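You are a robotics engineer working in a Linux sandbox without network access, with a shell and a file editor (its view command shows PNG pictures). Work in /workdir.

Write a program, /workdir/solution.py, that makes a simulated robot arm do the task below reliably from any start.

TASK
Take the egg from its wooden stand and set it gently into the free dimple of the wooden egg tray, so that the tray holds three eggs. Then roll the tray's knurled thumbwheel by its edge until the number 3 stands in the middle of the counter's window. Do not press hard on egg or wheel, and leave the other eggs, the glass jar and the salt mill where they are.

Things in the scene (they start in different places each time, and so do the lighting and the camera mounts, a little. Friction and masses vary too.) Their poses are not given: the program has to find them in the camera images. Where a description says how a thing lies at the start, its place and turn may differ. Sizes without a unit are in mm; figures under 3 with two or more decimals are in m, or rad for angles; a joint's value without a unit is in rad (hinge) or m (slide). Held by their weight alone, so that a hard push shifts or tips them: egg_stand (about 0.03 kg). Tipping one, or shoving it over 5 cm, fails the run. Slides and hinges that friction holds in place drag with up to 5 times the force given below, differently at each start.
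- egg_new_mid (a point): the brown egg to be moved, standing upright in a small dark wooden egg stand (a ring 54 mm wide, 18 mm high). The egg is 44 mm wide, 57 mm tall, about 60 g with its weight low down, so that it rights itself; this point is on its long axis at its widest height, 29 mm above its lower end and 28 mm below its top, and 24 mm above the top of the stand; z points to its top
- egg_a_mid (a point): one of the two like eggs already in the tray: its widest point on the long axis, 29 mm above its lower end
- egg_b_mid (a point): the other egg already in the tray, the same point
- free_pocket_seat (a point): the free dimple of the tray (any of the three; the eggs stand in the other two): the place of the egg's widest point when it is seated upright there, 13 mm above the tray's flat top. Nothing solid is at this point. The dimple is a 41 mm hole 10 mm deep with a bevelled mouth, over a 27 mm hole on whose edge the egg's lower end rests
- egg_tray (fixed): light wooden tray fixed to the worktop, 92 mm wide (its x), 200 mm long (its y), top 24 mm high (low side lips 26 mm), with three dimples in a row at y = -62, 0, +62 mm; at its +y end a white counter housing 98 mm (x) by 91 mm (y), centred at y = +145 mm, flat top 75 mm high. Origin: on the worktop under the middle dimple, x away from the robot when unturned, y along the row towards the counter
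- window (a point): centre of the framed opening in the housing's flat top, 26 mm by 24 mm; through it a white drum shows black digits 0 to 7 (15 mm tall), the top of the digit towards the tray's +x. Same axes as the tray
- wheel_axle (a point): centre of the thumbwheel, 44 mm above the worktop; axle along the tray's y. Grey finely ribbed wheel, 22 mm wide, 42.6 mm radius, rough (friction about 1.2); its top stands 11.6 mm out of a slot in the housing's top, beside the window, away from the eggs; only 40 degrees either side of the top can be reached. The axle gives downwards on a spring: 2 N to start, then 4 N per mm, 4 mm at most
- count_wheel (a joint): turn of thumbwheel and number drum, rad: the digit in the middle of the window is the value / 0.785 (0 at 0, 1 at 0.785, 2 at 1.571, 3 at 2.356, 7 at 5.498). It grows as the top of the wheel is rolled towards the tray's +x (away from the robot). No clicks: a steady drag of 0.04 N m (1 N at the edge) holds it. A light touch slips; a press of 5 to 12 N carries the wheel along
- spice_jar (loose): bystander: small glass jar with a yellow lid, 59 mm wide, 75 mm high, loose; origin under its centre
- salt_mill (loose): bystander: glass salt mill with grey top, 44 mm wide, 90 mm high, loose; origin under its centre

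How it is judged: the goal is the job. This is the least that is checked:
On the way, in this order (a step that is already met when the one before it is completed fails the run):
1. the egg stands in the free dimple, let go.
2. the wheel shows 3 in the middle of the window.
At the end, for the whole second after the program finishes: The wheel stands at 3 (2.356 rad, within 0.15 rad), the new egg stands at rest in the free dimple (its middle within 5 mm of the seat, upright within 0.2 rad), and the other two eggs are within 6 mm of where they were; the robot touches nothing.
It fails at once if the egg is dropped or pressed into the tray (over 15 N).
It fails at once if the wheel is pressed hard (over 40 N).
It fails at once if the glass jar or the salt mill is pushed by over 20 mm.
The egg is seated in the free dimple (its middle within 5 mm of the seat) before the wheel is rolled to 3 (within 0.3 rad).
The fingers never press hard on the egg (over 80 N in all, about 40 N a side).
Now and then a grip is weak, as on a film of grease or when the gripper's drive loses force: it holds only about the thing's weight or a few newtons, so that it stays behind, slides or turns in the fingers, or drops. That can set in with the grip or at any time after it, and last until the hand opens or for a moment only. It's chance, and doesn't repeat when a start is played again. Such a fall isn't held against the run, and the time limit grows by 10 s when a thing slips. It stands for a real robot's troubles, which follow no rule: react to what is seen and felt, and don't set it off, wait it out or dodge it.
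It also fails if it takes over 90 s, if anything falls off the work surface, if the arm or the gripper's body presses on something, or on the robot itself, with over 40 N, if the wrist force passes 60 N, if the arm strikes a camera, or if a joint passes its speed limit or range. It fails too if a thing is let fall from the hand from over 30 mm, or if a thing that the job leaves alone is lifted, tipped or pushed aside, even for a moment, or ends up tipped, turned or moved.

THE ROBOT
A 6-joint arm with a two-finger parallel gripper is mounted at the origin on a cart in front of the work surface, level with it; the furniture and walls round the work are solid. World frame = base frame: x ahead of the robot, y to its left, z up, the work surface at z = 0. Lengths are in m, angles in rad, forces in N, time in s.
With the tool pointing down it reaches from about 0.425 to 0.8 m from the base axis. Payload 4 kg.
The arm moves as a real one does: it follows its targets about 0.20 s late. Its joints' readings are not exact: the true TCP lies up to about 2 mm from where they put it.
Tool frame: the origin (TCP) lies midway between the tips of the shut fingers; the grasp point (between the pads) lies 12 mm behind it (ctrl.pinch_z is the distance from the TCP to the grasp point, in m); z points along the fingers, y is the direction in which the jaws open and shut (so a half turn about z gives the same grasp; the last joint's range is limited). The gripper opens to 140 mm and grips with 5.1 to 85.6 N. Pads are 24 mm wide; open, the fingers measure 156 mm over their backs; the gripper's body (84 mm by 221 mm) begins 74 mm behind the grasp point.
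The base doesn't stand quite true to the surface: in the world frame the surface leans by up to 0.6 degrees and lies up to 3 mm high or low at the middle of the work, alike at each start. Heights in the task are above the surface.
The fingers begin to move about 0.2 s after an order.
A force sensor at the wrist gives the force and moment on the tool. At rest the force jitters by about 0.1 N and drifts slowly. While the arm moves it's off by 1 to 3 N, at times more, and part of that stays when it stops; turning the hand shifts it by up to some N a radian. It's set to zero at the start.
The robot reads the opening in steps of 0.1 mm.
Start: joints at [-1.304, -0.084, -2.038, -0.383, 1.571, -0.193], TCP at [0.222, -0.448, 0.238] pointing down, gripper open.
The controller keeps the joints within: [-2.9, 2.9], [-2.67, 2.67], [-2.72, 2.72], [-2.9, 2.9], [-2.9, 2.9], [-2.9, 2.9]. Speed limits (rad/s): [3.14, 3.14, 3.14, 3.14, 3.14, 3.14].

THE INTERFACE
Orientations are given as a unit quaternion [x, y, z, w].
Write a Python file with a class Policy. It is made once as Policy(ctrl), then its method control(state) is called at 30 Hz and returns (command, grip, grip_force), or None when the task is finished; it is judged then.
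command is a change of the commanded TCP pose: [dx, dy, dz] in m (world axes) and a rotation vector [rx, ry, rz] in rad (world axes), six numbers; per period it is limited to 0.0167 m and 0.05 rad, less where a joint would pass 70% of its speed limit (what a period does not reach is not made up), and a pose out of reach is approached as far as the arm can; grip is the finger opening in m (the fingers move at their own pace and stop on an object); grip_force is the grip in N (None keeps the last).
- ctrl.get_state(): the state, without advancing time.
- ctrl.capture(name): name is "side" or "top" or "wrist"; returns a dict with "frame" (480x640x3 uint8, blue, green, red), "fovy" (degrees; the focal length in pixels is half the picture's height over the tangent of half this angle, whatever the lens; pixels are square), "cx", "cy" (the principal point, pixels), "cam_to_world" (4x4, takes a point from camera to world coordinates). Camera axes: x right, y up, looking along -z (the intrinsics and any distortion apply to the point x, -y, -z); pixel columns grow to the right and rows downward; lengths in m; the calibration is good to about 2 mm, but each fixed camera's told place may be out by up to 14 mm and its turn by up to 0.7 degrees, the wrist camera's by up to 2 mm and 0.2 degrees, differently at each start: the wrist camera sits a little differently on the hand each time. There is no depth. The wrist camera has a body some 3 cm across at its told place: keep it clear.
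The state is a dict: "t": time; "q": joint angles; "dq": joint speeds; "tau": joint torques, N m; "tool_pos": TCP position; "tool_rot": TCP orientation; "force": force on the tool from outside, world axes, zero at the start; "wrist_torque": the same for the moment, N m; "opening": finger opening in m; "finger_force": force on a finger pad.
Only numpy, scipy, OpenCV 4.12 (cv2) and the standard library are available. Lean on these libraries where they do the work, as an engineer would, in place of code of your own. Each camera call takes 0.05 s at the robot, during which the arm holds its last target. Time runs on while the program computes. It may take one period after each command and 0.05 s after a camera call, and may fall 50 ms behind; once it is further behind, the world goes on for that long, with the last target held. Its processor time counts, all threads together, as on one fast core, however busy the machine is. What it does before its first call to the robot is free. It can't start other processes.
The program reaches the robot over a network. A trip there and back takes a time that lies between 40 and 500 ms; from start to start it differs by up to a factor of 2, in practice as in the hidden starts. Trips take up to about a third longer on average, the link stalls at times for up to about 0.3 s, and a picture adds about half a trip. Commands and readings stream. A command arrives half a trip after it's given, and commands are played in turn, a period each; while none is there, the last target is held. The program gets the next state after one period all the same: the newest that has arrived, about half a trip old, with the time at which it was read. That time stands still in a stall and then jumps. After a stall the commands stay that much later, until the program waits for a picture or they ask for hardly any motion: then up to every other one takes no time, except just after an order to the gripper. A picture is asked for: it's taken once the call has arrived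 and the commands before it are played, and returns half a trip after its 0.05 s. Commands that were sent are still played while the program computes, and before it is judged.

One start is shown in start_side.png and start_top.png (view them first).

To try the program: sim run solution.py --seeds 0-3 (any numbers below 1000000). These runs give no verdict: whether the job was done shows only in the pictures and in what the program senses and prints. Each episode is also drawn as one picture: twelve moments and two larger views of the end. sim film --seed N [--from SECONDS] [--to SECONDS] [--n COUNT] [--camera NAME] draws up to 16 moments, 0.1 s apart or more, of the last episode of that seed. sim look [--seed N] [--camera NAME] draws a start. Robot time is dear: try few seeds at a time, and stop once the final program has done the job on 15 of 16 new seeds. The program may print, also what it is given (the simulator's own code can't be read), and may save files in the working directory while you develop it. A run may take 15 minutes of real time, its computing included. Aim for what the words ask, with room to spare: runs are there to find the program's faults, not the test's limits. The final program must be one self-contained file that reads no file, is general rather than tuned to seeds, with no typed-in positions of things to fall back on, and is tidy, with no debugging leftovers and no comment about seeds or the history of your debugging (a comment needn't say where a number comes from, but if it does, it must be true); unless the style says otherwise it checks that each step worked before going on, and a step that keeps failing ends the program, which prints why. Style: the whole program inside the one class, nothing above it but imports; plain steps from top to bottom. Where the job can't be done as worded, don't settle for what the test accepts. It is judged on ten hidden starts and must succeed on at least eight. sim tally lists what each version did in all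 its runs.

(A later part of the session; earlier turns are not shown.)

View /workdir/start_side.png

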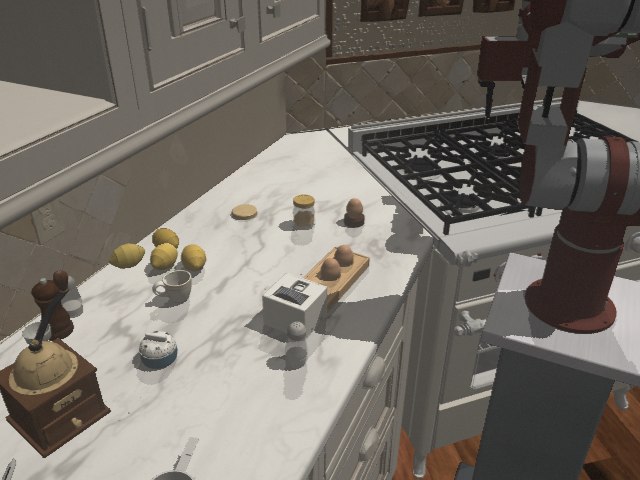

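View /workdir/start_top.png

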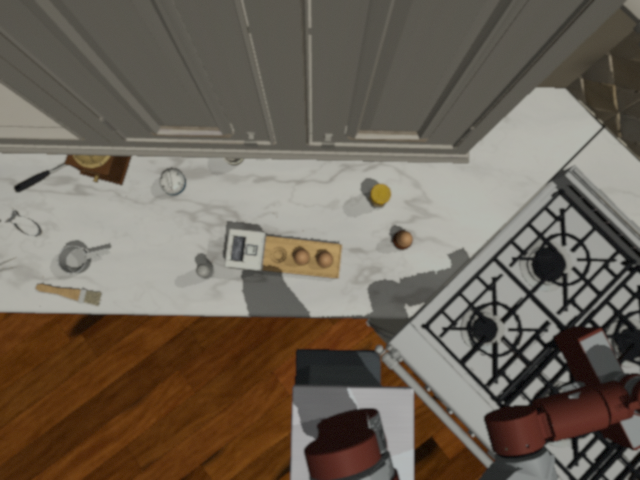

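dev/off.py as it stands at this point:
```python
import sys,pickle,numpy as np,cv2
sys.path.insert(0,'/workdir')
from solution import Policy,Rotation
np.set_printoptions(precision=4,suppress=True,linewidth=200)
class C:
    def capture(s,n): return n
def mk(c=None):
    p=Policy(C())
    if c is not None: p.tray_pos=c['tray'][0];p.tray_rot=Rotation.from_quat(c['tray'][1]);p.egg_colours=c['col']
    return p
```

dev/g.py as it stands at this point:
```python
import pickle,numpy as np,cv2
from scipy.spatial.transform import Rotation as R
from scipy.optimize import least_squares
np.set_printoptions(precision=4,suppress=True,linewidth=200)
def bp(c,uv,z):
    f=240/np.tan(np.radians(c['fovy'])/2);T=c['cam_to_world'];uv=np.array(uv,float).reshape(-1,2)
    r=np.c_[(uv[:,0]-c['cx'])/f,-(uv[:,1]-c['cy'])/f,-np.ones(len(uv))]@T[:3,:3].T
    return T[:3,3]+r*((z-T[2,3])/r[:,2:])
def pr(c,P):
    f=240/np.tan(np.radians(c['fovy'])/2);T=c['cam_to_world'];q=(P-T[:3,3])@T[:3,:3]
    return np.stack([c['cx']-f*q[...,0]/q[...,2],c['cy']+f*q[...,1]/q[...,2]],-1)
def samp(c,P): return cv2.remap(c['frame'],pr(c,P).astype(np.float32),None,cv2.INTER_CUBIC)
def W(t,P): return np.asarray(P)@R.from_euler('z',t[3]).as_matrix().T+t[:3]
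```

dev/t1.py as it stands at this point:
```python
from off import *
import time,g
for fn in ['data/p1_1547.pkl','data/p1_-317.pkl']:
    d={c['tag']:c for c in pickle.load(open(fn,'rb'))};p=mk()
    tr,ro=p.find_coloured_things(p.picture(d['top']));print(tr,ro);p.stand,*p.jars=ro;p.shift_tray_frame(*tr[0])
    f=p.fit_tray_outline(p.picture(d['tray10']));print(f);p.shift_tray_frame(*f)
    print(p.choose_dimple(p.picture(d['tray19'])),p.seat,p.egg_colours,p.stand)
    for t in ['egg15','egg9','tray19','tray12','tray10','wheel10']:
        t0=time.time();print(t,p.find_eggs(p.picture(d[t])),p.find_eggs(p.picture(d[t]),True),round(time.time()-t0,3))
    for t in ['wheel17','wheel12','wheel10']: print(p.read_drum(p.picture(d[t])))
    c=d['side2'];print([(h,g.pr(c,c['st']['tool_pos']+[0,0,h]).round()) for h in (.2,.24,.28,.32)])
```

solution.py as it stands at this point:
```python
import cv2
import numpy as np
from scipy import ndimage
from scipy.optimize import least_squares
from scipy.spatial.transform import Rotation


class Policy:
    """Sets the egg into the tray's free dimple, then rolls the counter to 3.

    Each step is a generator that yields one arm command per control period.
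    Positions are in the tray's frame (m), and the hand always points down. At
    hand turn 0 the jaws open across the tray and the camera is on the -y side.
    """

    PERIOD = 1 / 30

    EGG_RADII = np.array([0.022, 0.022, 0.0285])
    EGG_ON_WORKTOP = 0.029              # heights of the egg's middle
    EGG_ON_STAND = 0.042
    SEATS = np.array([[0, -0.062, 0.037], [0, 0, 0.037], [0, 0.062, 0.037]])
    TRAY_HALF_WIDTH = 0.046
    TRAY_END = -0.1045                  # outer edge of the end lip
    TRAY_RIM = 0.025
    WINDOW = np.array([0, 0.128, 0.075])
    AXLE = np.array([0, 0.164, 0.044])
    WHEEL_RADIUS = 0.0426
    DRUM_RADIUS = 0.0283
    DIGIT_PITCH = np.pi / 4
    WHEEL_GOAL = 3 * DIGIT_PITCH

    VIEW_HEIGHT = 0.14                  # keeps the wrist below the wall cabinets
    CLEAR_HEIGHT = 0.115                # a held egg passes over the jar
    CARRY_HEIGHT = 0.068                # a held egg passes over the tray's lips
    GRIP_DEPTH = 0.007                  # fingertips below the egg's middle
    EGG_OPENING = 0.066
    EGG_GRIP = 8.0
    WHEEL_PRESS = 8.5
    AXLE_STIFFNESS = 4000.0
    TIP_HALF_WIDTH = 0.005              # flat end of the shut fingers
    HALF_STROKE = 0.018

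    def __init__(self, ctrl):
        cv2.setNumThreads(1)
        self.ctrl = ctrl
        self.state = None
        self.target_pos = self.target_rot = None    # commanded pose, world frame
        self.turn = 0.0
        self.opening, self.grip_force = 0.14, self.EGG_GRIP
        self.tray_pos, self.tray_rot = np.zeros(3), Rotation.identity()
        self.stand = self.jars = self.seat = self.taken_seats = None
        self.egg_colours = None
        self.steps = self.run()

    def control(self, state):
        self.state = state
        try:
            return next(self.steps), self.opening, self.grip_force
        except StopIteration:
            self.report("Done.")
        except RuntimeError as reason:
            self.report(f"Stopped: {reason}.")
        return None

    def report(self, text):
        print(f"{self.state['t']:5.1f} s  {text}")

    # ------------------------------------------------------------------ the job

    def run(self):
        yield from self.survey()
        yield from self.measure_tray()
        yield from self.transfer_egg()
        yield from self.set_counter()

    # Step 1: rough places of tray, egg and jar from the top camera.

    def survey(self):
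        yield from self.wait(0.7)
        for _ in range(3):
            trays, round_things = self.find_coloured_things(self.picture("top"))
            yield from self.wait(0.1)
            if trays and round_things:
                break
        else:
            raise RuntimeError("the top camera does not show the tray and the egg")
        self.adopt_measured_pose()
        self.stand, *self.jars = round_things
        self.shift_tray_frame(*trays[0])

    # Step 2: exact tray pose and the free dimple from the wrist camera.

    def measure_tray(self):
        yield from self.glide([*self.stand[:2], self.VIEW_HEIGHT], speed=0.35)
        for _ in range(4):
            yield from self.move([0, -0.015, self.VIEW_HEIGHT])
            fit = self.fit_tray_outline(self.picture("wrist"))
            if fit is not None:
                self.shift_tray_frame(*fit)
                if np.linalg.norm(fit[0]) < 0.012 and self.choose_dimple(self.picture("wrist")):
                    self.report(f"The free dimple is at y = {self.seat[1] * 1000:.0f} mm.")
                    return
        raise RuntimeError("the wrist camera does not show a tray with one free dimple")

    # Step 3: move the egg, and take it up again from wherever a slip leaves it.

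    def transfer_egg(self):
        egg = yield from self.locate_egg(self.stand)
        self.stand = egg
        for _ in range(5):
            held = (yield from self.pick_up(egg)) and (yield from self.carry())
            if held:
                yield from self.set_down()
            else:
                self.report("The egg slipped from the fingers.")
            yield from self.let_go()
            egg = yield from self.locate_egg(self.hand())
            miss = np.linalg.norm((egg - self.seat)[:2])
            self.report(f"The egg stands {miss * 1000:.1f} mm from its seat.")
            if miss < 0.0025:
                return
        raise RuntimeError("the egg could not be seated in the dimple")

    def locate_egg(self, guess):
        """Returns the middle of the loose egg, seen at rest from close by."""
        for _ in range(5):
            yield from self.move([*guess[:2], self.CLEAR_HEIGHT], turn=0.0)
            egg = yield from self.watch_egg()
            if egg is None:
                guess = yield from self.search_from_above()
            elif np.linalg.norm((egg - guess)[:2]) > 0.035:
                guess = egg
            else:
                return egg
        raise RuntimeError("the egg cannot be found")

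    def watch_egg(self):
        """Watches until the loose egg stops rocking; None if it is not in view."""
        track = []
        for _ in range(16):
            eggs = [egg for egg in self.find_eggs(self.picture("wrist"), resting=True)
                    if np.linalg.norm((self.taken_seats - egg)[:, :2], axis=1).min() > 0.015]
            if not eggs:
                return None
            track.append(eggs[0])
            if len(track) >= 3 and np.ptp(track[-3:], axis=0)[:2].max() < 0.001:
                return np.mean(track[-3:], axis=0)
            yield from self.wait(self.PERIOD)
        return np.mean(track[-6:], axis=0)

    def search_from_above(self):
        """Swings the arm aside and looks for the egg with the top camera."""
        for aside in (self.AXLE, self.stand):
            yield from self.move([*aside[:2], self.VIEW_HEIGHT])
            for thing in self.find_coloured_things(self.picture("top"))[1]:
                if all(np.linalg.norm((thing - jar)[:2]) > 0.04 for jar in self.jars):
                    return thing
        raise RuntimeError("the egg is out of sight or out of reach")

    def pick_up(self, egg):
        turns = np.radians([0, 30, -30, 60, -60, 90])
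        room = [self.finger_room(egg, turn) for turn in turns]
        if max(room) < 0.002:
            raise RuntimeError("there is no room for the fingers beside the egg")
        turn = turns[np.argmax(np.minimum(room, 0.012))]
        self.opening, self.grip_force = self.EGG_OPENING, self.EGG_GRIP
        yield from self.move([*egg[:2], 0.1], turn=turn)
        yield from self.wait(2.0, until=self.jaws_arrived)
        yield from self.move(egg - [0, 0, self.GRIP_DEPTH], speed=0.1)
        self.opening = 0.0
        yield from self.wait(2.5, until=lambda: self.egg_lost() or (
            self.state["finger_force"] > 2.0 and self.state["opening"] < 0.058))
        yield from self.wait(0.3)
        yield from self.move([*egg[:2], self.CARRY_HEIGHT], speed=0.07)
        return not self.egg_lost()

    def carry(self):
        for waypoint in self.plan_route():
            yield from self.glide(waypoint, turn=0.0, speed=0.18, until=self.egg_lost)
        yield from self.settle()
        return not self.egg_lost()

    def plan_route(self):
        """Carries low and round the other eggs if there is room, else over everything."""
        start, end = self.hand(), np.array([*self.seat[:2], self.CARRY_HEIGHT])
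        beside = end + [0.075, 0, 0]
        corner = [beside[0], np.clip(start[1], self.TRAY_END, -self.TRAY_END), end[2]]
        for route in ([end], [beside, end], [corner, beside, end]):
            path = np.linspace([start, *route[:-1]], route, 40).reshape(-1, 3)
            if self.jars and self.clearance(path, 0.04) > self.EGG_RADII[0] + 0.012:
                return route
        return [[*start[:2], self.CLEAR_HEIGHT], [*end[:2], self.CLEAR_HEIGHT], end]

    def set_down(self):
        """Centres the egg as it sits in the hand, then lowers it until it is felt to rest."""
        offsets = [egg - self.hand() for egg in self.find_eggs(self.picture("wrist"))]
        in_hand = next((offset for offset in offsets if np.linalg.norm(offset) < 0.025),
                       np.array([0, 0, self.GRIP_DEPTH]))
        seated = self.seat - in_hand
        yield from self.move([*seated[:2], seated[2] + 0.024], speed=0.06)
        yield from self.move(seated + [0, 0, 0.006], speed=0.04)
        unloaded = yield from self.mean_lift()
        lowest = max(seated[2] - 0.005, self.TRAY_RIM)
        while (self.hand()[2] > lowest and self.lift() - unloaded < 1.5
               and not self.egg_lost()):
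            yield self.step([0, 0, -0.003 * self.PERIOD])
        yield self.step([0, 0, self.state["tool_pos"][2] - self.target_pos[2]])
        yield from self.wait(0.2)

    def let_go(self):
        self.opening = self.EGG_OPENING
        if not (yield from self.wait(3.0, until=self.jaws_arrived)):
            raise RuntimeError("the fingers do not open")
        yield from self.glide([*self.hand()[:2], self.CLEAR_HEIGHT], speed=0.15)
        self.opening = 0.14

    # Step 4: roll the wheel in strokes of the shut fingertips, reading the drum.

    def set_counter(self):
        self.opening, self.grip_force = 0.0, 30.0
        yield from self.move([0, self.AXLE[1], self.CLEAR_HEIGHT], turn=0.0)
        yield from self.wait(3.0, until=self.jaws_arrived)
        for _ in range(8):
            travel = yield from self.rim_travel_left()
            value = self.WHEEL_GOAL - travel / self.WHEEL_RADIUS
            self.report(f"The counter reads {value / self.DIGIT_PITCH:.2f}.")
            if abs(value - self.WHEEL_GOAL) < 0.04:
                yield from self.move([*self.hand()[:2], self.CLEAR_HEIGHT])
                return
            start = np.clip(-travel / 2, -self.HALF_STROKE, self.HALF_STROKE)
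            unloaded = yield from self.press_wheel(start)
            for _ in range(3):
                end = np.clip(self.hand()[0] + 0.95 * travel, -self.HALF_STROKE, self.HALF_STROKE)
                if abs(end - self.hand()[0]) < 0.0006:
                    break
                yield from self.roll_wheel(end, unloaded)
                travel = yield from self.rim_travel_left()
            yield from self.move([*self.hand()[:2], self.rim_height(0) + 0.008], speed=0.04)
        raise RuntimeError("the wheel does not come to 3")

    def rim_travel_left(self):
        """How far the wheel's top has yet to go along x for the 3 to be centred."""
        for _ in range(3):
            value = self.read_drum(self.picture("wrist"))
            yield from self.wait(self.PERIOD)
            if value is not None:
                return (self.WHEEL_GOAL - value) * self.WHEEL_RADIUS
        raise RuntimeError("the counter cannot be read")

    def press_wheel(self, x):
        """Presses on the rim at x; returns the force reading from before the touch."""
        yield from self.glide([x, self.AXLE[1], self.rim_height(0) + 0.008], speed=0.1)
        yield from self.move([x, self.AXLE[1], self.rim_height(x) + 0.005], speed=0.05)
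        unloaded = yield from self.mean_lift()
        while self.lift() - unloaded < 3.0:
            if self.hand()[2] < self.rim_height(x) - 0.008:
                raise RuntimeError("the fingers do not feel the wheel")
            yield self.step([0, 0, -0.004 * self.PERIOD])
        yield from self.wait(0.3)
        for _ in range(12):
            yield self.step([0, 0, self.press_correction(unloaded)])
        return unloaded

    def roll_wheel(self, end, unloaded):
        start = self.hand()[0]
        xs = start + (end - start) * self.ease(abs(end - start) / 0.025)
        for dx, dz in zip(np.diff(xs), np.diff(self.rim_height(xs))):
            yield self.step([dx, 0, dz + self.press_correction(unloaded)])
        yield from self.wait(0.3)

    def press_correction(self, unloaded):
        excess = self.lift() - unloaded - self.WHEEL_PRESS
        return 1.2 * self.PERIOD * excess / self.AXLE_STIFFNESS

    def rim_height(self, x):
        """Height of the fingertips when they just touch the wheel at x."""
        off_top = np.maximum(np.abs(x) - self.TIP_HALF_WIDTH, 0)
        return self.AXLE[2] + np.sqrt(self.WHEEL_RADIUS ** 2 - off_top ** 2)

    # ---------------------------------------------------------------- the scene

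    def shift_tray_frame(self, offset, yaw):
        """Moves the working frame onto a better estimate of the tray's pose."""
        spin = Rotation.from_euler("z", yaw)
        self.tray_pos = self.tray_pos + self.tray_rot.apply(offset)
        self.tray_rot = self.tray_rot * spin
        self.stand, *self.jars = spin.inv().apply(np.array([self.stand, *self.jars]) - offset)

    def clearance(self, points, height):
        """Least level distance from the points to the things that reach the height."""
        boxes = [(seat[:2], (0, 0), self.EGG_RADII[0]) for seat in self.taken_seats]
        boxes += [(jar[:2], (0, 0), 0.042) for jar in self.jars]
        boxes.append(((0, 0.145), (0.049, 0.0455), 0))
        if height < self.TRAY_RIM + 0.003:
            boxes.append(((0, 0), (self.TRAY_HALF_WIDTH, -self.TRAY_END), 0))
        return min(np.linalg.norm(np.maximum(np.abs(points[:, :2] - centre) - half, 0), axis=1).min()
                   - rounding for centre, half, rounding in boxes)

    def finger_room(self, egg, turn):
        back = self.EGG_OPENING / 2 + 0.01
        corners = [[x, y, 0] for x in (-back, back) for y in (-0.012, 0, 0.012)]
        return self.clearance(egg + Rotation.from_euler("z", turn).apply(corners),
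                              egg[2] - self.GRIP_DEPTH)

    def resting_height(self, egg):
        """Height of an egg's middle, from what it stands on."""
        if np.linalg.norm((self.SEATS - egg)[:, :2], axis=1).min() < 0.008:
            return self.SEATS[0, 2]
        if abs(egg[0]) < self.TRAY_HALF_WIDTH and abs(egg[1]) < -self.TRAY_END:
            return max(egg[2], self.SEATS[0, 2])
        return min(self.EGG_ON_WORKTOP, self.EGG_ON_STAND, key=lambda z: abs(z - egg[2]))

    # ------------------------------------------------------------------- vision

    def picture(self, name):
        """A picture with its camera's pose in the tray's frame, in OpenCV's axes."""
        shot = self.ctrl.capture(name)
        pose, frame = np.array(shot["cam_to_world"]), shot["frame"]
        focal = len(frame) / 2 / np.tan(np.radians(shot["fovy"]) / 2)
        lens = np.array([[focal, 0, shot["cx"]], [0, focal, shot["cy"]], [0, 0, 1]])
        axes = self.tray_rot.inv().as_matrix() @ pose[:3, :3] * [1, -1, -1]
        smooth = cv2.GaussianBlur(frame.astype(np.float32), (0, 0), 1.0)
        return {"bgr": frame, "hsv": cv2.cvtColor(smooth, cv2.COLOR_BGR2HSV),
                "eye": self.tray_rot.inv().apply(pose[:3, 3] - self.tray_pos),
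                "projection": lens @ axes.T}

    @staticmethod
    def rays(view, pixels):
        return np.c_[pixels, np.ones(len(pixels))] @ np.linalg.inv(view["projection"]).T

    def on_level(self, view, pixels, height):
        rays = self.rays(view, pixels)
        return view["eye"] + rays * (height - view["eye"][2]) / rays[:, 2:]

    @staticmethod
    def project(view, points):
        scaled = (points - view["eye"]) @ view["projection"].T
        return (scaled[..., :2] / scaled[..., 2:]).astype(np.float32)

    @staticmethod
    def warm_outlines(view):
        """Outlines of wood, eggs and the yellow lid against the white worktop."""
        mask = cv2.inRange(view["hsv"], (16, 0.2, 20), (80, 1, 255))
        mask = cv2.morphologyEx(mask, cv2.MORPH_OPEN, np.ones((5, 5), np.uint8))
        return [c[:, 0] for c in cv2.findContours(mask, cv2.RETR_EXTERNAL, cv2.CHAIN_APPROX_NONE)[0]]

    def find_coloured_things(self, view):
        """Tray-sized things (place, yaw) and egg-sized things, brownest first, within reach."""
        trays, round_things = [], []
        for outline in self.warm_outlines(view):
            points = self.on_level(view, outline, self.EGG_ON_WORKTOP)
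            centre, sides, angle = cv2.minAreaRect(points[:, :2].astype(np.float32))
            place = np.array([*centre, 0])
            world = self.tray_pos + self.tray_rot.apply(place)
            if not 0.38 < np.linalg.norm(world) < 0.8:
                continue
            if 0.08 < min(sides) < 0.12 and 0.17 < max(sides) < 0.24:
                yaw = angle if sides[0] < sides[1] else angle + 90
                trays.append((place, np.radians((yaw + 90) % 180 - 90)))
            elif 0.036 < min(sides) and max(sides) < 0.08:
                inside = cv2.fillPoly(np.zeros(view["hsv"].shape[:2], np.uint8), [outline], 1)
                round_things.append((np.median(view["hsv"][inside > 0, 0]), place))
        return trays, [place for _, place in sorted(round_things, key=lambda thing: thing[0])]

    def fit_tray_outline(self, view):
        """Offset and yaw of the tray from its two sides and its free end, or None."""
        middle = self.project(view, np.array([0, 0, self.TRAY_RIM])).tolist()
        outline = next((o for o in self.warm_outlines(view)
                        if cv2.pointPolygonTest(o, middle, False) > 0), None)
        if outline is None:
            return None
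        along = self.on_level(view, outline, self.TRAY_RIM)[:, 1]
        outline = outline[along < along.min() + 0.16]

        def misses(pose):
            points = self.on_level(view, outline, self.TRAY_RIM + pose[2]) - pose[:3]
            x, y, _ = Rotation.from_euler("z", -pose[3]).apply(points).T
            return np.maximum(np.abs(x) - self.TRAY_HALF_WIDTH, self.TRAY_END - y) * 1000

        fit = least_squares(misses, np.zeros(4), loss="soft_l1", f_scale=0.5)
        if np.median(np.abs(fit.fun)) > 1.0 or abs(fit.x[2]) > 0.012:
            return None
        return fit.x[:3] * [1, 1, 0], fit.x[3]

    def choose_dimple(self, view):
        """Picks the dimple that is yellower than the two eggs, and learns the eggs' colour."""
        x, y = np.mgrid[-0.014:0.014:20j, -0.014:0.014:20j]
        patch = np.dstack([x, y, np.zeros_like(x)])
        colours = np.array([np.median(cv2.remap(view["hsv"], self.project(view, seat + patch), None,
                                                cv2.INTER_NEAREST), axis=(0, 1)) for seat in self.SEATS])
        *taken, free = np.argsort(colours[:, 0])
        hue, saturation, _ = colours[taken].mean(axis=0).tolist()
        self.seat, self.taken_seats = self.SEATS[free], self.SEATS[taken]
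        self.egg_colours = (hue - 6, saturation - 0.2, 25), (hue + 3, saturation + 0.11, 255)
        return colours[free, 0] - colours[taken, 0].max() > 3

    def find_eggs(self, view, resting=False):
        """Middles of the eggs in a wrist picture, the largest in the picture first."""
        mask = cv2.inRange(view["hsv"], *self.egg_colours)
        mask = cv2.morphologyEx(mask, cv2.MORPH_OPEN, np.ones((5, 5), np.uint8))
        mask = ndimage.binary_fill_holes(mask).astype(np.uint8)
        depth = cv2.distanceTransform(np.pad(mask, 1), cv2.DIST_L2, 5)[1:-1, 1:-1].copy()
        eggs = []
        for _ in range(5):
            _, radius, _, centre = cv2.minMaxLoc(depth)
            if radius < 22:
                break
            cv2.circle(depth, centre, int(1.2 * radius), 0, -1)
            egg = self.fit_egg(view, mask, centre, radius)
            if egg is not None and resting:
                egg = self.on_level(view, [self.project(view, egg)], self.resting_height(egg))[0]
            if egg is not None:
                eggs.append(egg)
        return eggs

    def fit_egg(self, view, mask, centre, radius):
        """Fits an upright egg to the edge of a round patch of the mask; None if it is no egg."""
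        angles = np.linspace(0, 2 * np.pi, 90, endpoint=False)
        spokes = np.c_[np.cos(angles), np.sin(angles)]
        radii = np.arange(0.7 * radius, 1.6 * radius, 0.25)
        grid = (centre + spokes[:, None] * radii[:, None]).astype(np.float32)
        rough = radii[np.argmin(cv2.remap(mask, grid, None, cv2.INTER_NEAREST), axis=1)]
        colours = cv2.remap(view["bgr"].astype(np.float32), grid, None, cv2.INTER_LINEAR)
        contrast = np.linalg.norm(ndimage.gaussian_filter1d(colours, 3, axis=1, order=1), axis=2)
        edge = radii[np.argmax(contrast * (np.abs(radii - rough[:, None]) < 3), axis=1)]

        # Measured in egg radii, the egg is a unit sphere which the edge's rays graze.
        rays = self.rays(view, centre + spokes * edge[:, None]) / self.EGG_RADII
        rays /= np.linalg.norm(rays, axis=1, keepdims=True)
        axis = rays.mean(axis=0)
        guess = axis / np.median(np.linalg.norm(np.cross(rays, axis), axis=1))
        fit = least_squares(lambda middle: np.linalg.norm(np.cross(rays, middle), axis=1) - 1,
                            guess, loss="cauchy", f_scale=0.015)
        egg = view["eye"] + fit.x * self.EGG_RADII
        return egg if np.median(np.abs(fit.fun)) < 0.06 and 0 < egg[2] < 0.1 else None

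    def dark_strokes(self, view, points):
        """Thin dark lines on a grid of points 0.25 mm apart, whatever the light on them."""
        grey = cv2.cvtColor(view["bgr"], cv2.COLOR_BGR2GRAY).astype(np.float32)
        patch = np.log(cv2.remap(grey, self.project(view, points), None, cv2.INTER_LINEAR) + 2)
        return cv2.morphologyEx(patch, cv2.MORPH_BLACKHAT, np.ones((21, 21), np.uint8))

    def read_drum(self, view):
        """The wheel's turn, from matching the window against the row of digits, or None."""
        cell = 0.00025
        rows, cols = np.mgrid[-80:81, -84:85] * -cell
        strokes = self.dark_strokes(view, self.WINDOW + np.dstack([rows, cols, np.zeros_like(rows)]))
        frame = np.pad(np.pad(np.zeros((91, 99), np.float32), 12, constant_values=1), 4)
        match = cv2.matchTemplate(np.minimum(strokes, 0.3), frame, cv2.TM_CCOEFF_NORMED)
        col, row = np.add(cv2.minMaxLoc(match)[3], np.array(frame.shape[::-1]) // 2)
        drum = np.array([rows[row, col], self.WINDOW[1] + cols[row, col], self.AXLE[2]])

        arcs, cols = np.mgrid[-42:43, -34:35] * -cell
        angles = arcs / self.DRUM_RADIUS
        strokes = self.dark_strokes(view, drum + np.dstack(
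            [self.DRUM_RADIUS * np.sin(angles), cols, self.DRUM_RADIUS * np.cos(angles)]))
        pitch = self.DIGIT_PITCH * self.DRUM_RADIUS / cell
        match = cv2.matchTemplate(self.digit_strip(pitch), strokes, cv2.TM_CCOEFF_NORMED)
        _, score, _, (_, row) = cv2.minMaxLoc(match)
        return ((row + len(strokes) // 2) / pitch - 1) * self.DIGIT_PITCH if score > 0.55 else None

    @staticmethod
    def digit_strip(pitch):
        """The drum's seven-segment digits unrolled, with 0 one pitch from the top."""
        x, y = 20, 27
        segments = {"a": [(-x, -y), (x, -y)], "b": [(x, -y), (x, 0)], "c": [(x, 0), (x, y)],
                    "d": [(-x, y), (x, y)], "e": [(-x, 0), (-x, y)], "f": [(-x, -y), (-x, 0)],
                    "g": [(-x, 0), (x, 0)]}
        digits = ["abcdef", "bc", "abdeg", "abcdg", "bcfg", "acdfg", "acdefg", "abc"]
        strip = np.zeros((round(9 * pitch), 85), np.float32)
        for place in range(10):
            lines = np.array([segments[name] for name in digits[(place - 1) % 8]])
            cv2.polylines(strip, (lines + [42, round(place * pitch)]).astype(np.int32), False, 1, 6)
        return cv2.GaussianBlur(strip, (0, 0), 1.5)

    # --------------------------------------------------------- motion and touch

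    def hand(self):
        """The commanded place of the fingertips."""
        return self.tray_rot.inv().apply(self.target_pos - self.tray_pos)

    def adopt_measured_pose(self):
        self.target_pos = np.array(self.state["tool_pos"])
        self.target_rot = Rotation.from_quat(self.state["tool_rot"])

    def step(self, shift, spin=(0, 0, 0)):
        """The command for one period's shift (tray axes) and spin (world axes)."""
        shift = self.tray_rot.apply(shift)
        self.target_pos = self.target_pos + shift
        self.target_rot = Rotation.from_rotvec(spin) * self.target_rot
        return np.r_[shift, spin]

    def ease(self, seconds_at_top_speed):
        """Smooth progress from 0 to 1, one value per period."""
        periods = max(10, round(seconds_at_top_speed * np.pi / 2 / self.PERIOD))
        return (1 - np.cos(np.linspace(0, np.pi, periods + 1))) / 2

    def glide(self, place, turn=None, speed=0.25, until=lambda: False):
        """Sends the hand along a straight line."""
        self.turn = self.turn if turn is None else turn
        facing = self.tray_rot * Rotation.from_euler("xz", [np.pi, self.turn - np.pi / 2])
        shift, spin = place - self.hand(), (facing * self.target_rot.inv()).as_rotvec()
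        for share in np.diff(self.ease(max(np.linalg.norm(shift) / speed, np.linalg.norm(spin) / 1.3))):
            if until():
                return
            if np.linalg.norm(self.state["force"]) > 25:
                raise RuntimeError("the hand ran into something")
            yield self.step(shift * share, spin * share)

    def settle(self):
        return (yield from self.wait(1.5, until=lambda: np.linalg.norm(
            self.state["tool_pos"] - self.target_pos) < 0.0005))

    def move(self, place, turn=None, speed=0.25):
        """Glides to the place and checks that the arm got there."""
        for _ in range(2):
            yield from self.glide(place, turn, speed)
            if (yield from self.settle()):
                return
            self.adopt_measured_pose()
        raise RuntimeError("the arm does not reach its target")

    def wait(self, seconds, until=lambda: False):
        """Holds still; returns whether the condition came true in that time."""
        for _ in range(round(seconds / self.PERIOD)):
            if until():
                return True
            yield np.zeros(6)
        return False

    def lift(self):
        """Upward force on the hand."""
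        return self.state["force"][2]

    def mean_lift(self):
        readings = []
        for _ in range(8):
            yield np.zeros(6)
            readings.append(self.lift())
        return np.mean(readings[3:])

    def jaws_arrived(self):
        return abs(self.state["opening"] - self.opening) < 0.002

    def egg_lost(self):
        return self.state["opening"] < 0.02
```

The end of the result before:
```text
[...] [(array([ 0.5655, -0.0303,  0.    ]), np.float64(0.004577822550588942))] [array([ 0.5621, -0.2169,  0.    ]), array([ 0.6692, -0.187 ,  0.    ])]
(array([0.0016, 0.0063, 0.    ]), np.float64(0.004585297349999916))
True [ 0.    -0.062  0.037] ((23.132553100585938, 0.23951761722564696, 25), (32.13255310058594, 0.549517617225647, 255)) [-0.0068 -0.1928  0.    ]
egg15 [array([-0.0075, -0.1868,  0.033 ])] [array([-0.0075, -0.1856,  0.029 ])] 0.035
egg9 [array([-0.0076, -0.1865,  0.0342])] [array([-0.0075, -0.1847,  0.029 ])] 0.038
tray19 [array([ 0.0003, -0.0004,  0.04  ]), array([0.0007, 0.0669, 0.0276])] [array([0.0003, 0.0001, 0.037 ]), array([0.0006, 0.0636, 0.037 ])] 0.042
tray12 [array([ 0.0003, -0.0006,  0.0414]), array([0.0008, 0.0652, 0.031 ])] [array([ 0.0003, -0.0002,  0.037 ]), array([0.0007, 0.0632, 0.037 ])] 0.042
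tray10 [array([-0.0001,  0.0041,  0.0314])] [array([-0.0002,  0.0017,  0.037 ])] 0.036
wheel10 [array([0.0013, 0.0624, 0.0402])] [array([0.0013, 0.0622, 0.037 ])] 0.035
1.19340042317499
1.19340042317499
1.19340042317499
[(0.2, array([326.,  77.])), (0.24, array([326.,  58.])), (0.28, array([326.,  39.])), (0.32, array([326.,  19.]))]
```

```bash
cd /workdir; cat > dev/t2.py <<'E'
from off import *
import g
rows=[]
for fn in ['data/p1_1547.pkl','data/p1_-317.pkl']:
    d={c['tag']:c for c in pickle.load(open(fn,'rb'))};p=mk()
    tr,ro=p.find_coloured_things(p.picture(d['top']));p.stand,*p.jars=ro;p.shift_tray_frame(*tr[0])
    f=p.fit_tray_outline(p.picture(d['tray10']));p.shift_tray_frame(*f);p.choose_dimple(p.picture(d['tray19']))
    row=[]
    for t,k in [('egg9',0),('tray19',0),('tray19',1)]:
        P=[];p.rays=lambda v,px:(P.append(px),Policy.rays(v,px))[1]
        v=p.picture(d[t]);e=p.find_eggs(v);px=P[k];c=px.mean(0).astype(int)-64
        im=cv2.resize(d[t]['frame'][c[1]:c[1]+128,c[0]:c[0]+128],None,fx=4,fy=4,interpolation=2);im=cv2.convertScaleAbs(im,alpha=1.5)
        for q in px: cv2.circle(im,tuple(((q-c+.5)*4).astype(int)),1,(0,255,0),-1)
        print(cv2.fitEllipse(px.astype('f4')))
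        row.append(im)
    row.append(cv2.resize(d['side2']['frame'][0:128,270:366],None,fx=4,fy=4))
    rows.append(np.hstack(row))
cv2.imwrite('m1.png',np.vstack(rows))
c=pickle.load(open('data/p0.pkl','rb'))['side'];im=cv2.resize(c['frame'][:240,:360],None,fx=3,fy=3)
for z in (.39,.41,.43,.45):
    for y in np.arange(-.166,.6,.1): cv2.circle(im,tuple((g.pr(c,np.array([.634,y,z]))*3+1).astype(int)),2,(0,255,0),-1)
cv2.imwrite('m2.png',im)
E
python3 dev/t2.py
```

View /workdir/m1.png

View /workdir/m2.png

```text
((325.7532653808594, 279.48748779296875), (94.85041046142578, 96.5933837890625), 94.53567504882812)
((324.5487365722656, 183.1502685546875), (70.13671112060547, 72.13642883300781), 3.7865641117095947)
((325.61370849609375, 278.45404052734375), (65.78491973876953, 67.11341094970703), 82.04346466064453)
((305.7861328125, 295.3090515136719), (94.39881134033203, 96.01898193359375), 90.56576538085938)
((305.9556884765625, 200.2104949951172), (68.90805053710938, 72.0760269165039), 43.466373443603516)
((306.26934814453125, 294.5562744140625), (65.49665832519531, 67.99022674560547), 70.14698028564453)
```

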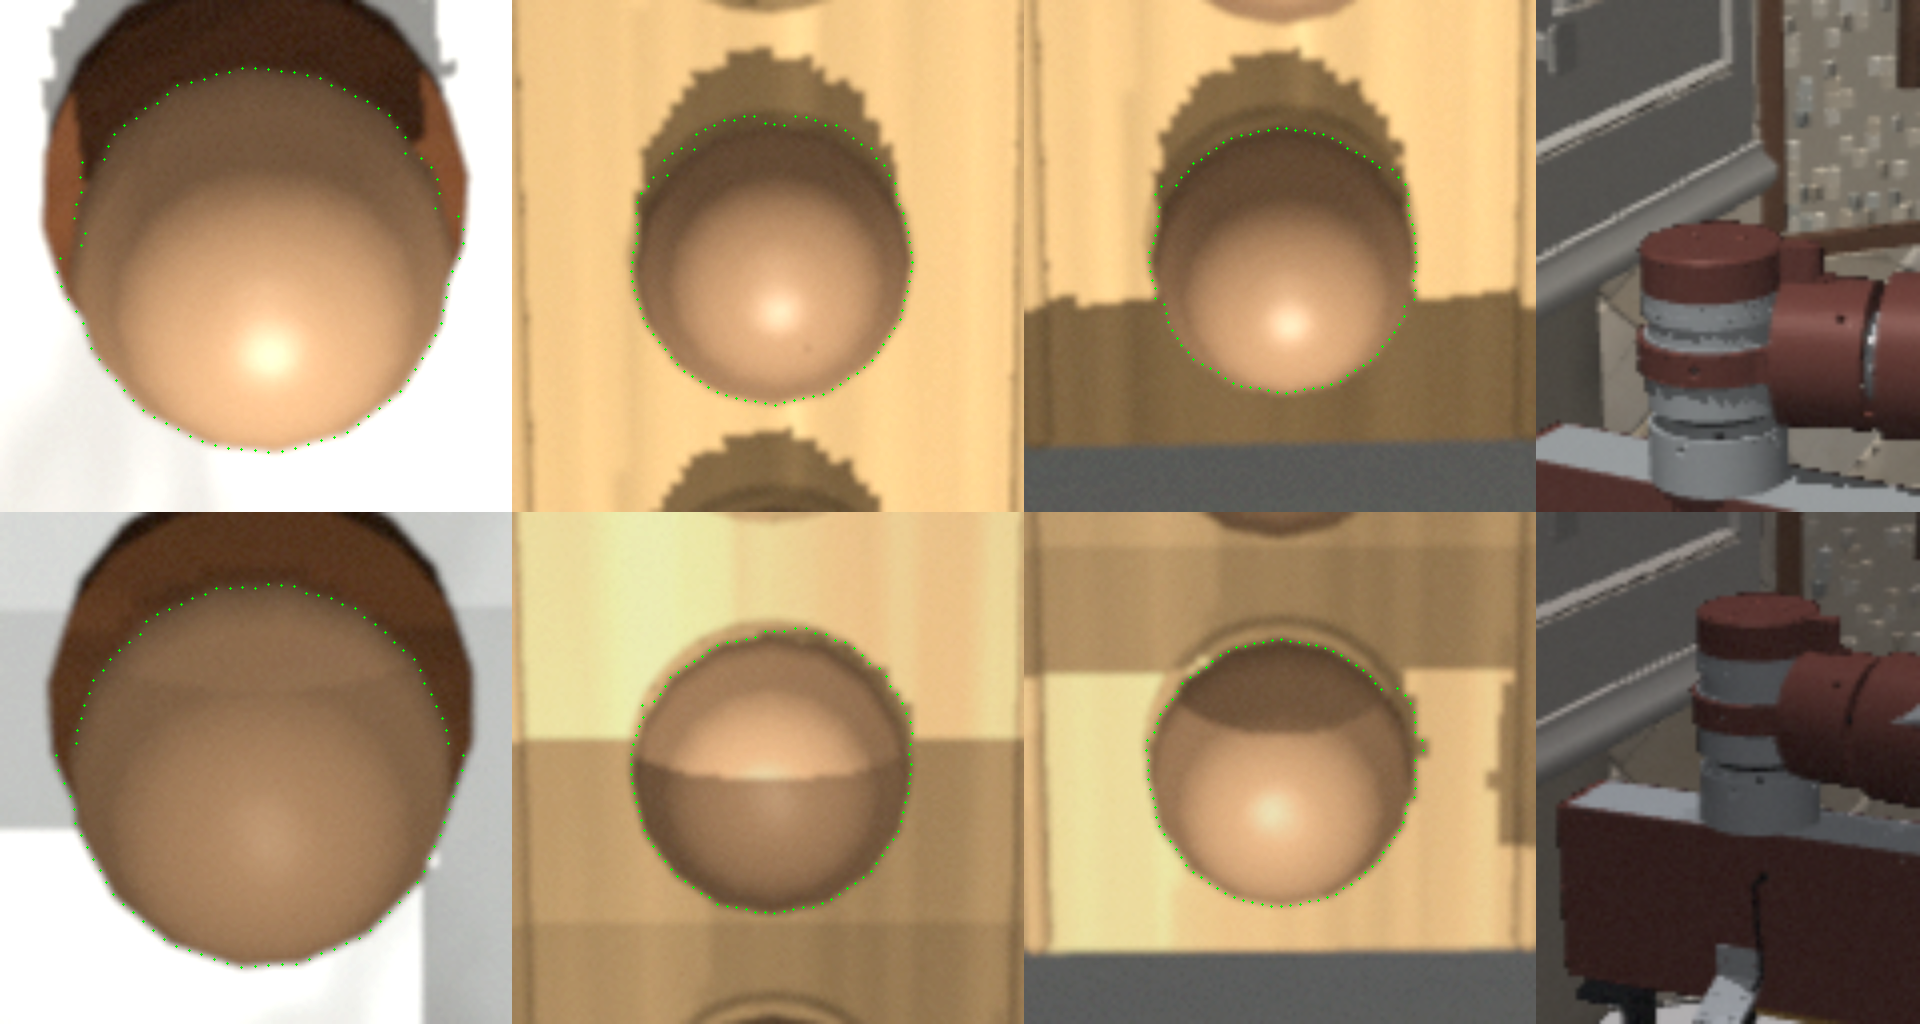

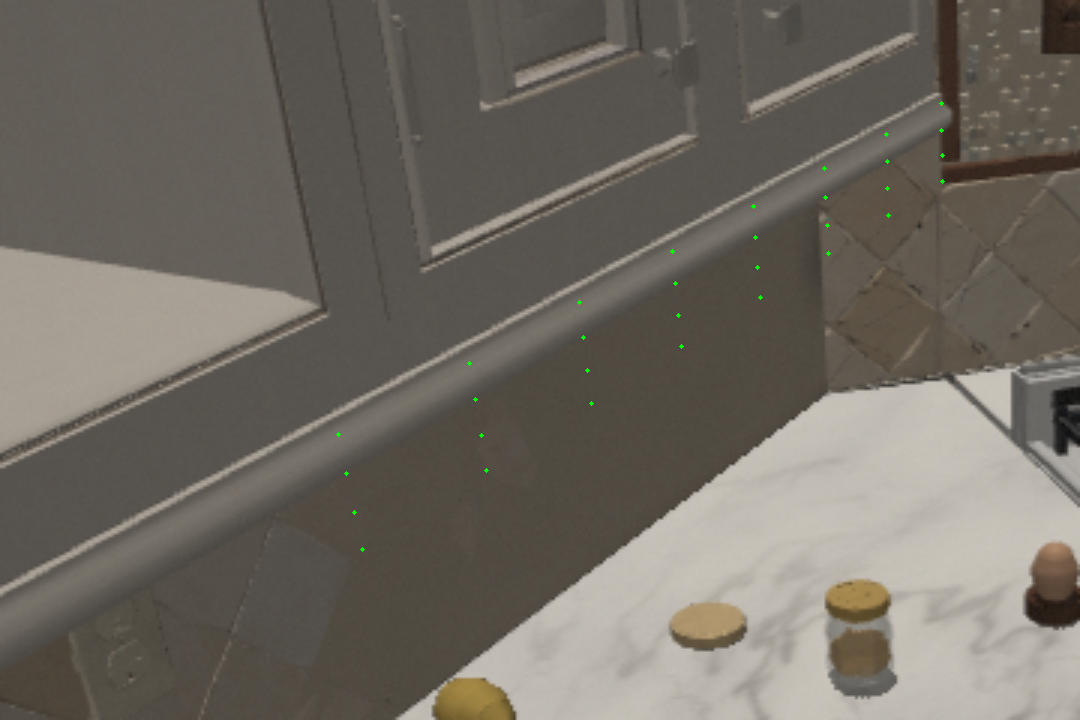

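```bash
cd /workdir; cat > dev/ed.py <<'E'
def ed(*pairs):
    s=open('/workdir/solution.py').read()
    for a,b in pairs:
        assert a in s,a
        s=s.replace(a,b)
    open('/workdir/solution.py','w').write(s)
def between(a,b):
    s=open('/workdir/solution.py').read();i=s.index(a);return s[i:s.index(b,i)]
E
cat > dev/e1.py <<'E'
from ed import *
ed((between('    def measure_tray','    # Step 3'),'''    def measure_tray(self):
        yield from self.glide([self.stand[0] - 0.04, self.stand[1], self.CLEAR_HEIGHT], speed=0.35)
        for _ in range(3):
            yield from self.move([0, -0.04, self.CLEAR_HEIGHT])
            fit = self.fit_tray_outline(self.picture("wrist"))
            if fit is None:
                continue
            self.shift_tray_frame(*fit)
            yield from self.move([0, 0.015, self.CLEAR_HEIGHT])
            if self.choose_dimple(self.picture("wrist")):
                self.report(f"The free dimple is at y = {self.seat[1] * 1000:.0f} mm.")
                return
        raise RuntimeError("the wrist camera does not show a tray with one free dimple")

'''),
('''        self.stand, *self.jars = round_things
        self.shift_tray_frame(*trays[0])
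''','''        self.shift_tray_frame(*trays[0])
        self.stand, *self.jars = self.tray_rot.inv().apply(round_things - self.tray_pos)
'''),
(between('        spin = Rotation.from_euler("z", yaw)','    def clearance'),'''        self.tray_pos = self.tray_pos + self.tray_rot.apply(offset)
        self.tray_rot = self.tray_rot * Rotation.from_euler("z", yaw)

'''),
(between('    VIEW_HEIGHT','    CARRY_HEIGHT'),'    CLEAR_HEIGHT = 0.11                 # over jar and mill, the wrist under the cabinets\n'),
('VIEW_HEIGHT','CLEAR_HEIGHT'),
('EGG_RADII = np.array([0.022, 0.022, 0.0285])','EGG_RADIUS = 0.022'),('EGG_RADII[0]','EGG_RADIUS'),
("# Measured in egg radii, the egg is a unit sphere which the edge's rays graze.","# From above the egg looks like a sphere, which the rays through its edge graze."),
(' / self.EGG_RADII',''),('EGG_RADII','EGG_RADIUS'),('Fits an upright egg','Fits an egg'),
(between('    def resting_height','    # ------------------------------------------------------------------- vision'),'''    def resting_place(self, view, egg):
        """Slides a sighted egg along its line of sight onto whatever it stands on."""
        on_stand, on_seat, on_worktop = (
            self.on_level(view, [self.project(view, egg)], height)[0]
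            for height in (self.EGG_ON_STAND, self.seat[2], self.EGG_ON_WORKTOP))
        if np.linalg.norm((on_stand - self.stand)[:2]) < 0.03:
            return on_stand
        if np.linalg.norm(on_seat - self.SEATS, axis=1).min() < 0.008:
            return on_seat
        if abs(egg[0]) < self.TRAY_HALF_WIDTH and abs(egg[1]) < -self.TRAY_END:
            return egg
        return on_worktop

'''),
(between('            eggs = [egg for egg in self.find_eggs','                    if np.linalg.norm((self.taken'),'''            view = self.picture("wrist")
            eggs = [self.resting_place(view, egg) for egg in self.find_eggs(view)]
            eggs = [egg for egg in eggs
'''),
(between('            if egg is not None and resting','            if egg is not None:'),''),(', resting=False',''),
('seated + [0, 0, 0.006]','seated + [0, 0, 0.008]'),
)
E
python3 dev/e1.py
python3 - <<'E'
s=open('dev/wrap.py').read()
i=s.index('    def find_eggs');j=s.index('    def control')
s=s[:i]+'''    def find_eggs(s,v):
        r=Base.find_eggs(s,v)
        if s.opening==0: print('   inhand',[e-s.hand() for e in r][:1])
        return r
'''+s[j:]
open('dev/wrap.py','w').write(s)
E
sed -i 's/,p.find_eggs(p.picture(d\[t\]),True)//' dev/t1.py; python3 dev/t1.py | grep -E "^(egg|tray)"
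cat > dev/go.sh <<'E'
cd /workdir; cat solution.py dev/wrap.py > dev/logged.py; sim run dev/logged.py --seeds $1
E
cat > dev/plot.py <<'E'
import pickle,sys,numpy as np
np.set_printoptions(precision=1,suppress=True,linewidth=200)
L=pickle.load(open(sys.argv[1]+'.log','rb'));a,b,k=float(sys.argv[2]),float(sys.argv[3]),int(sys.argv[4])
for w,r in L[::k]:
    if a<=r[0]<=b: print('%.2f'%r[0],r[1:4]*1000,r[4:7]*1000,r[7:10],'%.1f %.1f'%(r[10]*1000,r[11]),w)
E
sh dev/go.sh 2
```

```text
egg15 [array([ 0.1436, -0.3656,  0.038 ])] 0.018
egg9 [array([ 0.1436, -0.3658,  0.0396])] 0.018
tray19 [array([ 0.0005, -0.0017,  0.0456]), array([0.0001, 0.0638, 0.0342])] 0.022
tray12 [array([ 0.0007, -0.0004,  0.0403]), array([0.0003, 0.0634, 0.0354])] 0.02
tray10 [array([-0.0003,  0.0014,  0.0362])] 0.021
egg15 [array([-0.0075, -0.1878,  0.0377])] 0.017
egg9 [array([-0.0077, -0.1881,  0.0399])] 0.017
tray19 [array([ 0.0003, -0.0004,  0.0413]), array([0.0005, 0.064 , 0.0365])] 0.021
tray12 [array([ 0.0003, -0.0005,  0.0422]), array([0.0006, 0.0635, 0.037 ])] 0.021
tray10 [array([-0.0003,  0.0012,  0.0389])] 0.017
seed 2: ran (46.58 s)
  peaks (forces smoothed over 0.04 s; joint_speed as a share of its limit): {'wrist_N': 10.77, 'joint_speed': 0.36}
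  printed:
      8.5 s  The free dimple is at y = -62 mm.
       inhand [array([0.0003, 0.0006, 0.0058])]
     28.8 s  The egg stands 2.3 mm from its seat.
     31.4 s  The counter reads 1.47.
     38.5 s  The counter reads 2.60.
     44.3 s  The counter reads 2.99.
     45.2 s  Done.
    /workdir/data/r_49_15.pkl [0.4888 0.1533 0.    ] -0.10907026735833279 [ 0.1437 -0.3661  0.042 ] [array([ 0.2161, -0.1749,  0.    ])]
seed 2 drawn, picture: /workdir/pics/film_4_2.png
1 run
```

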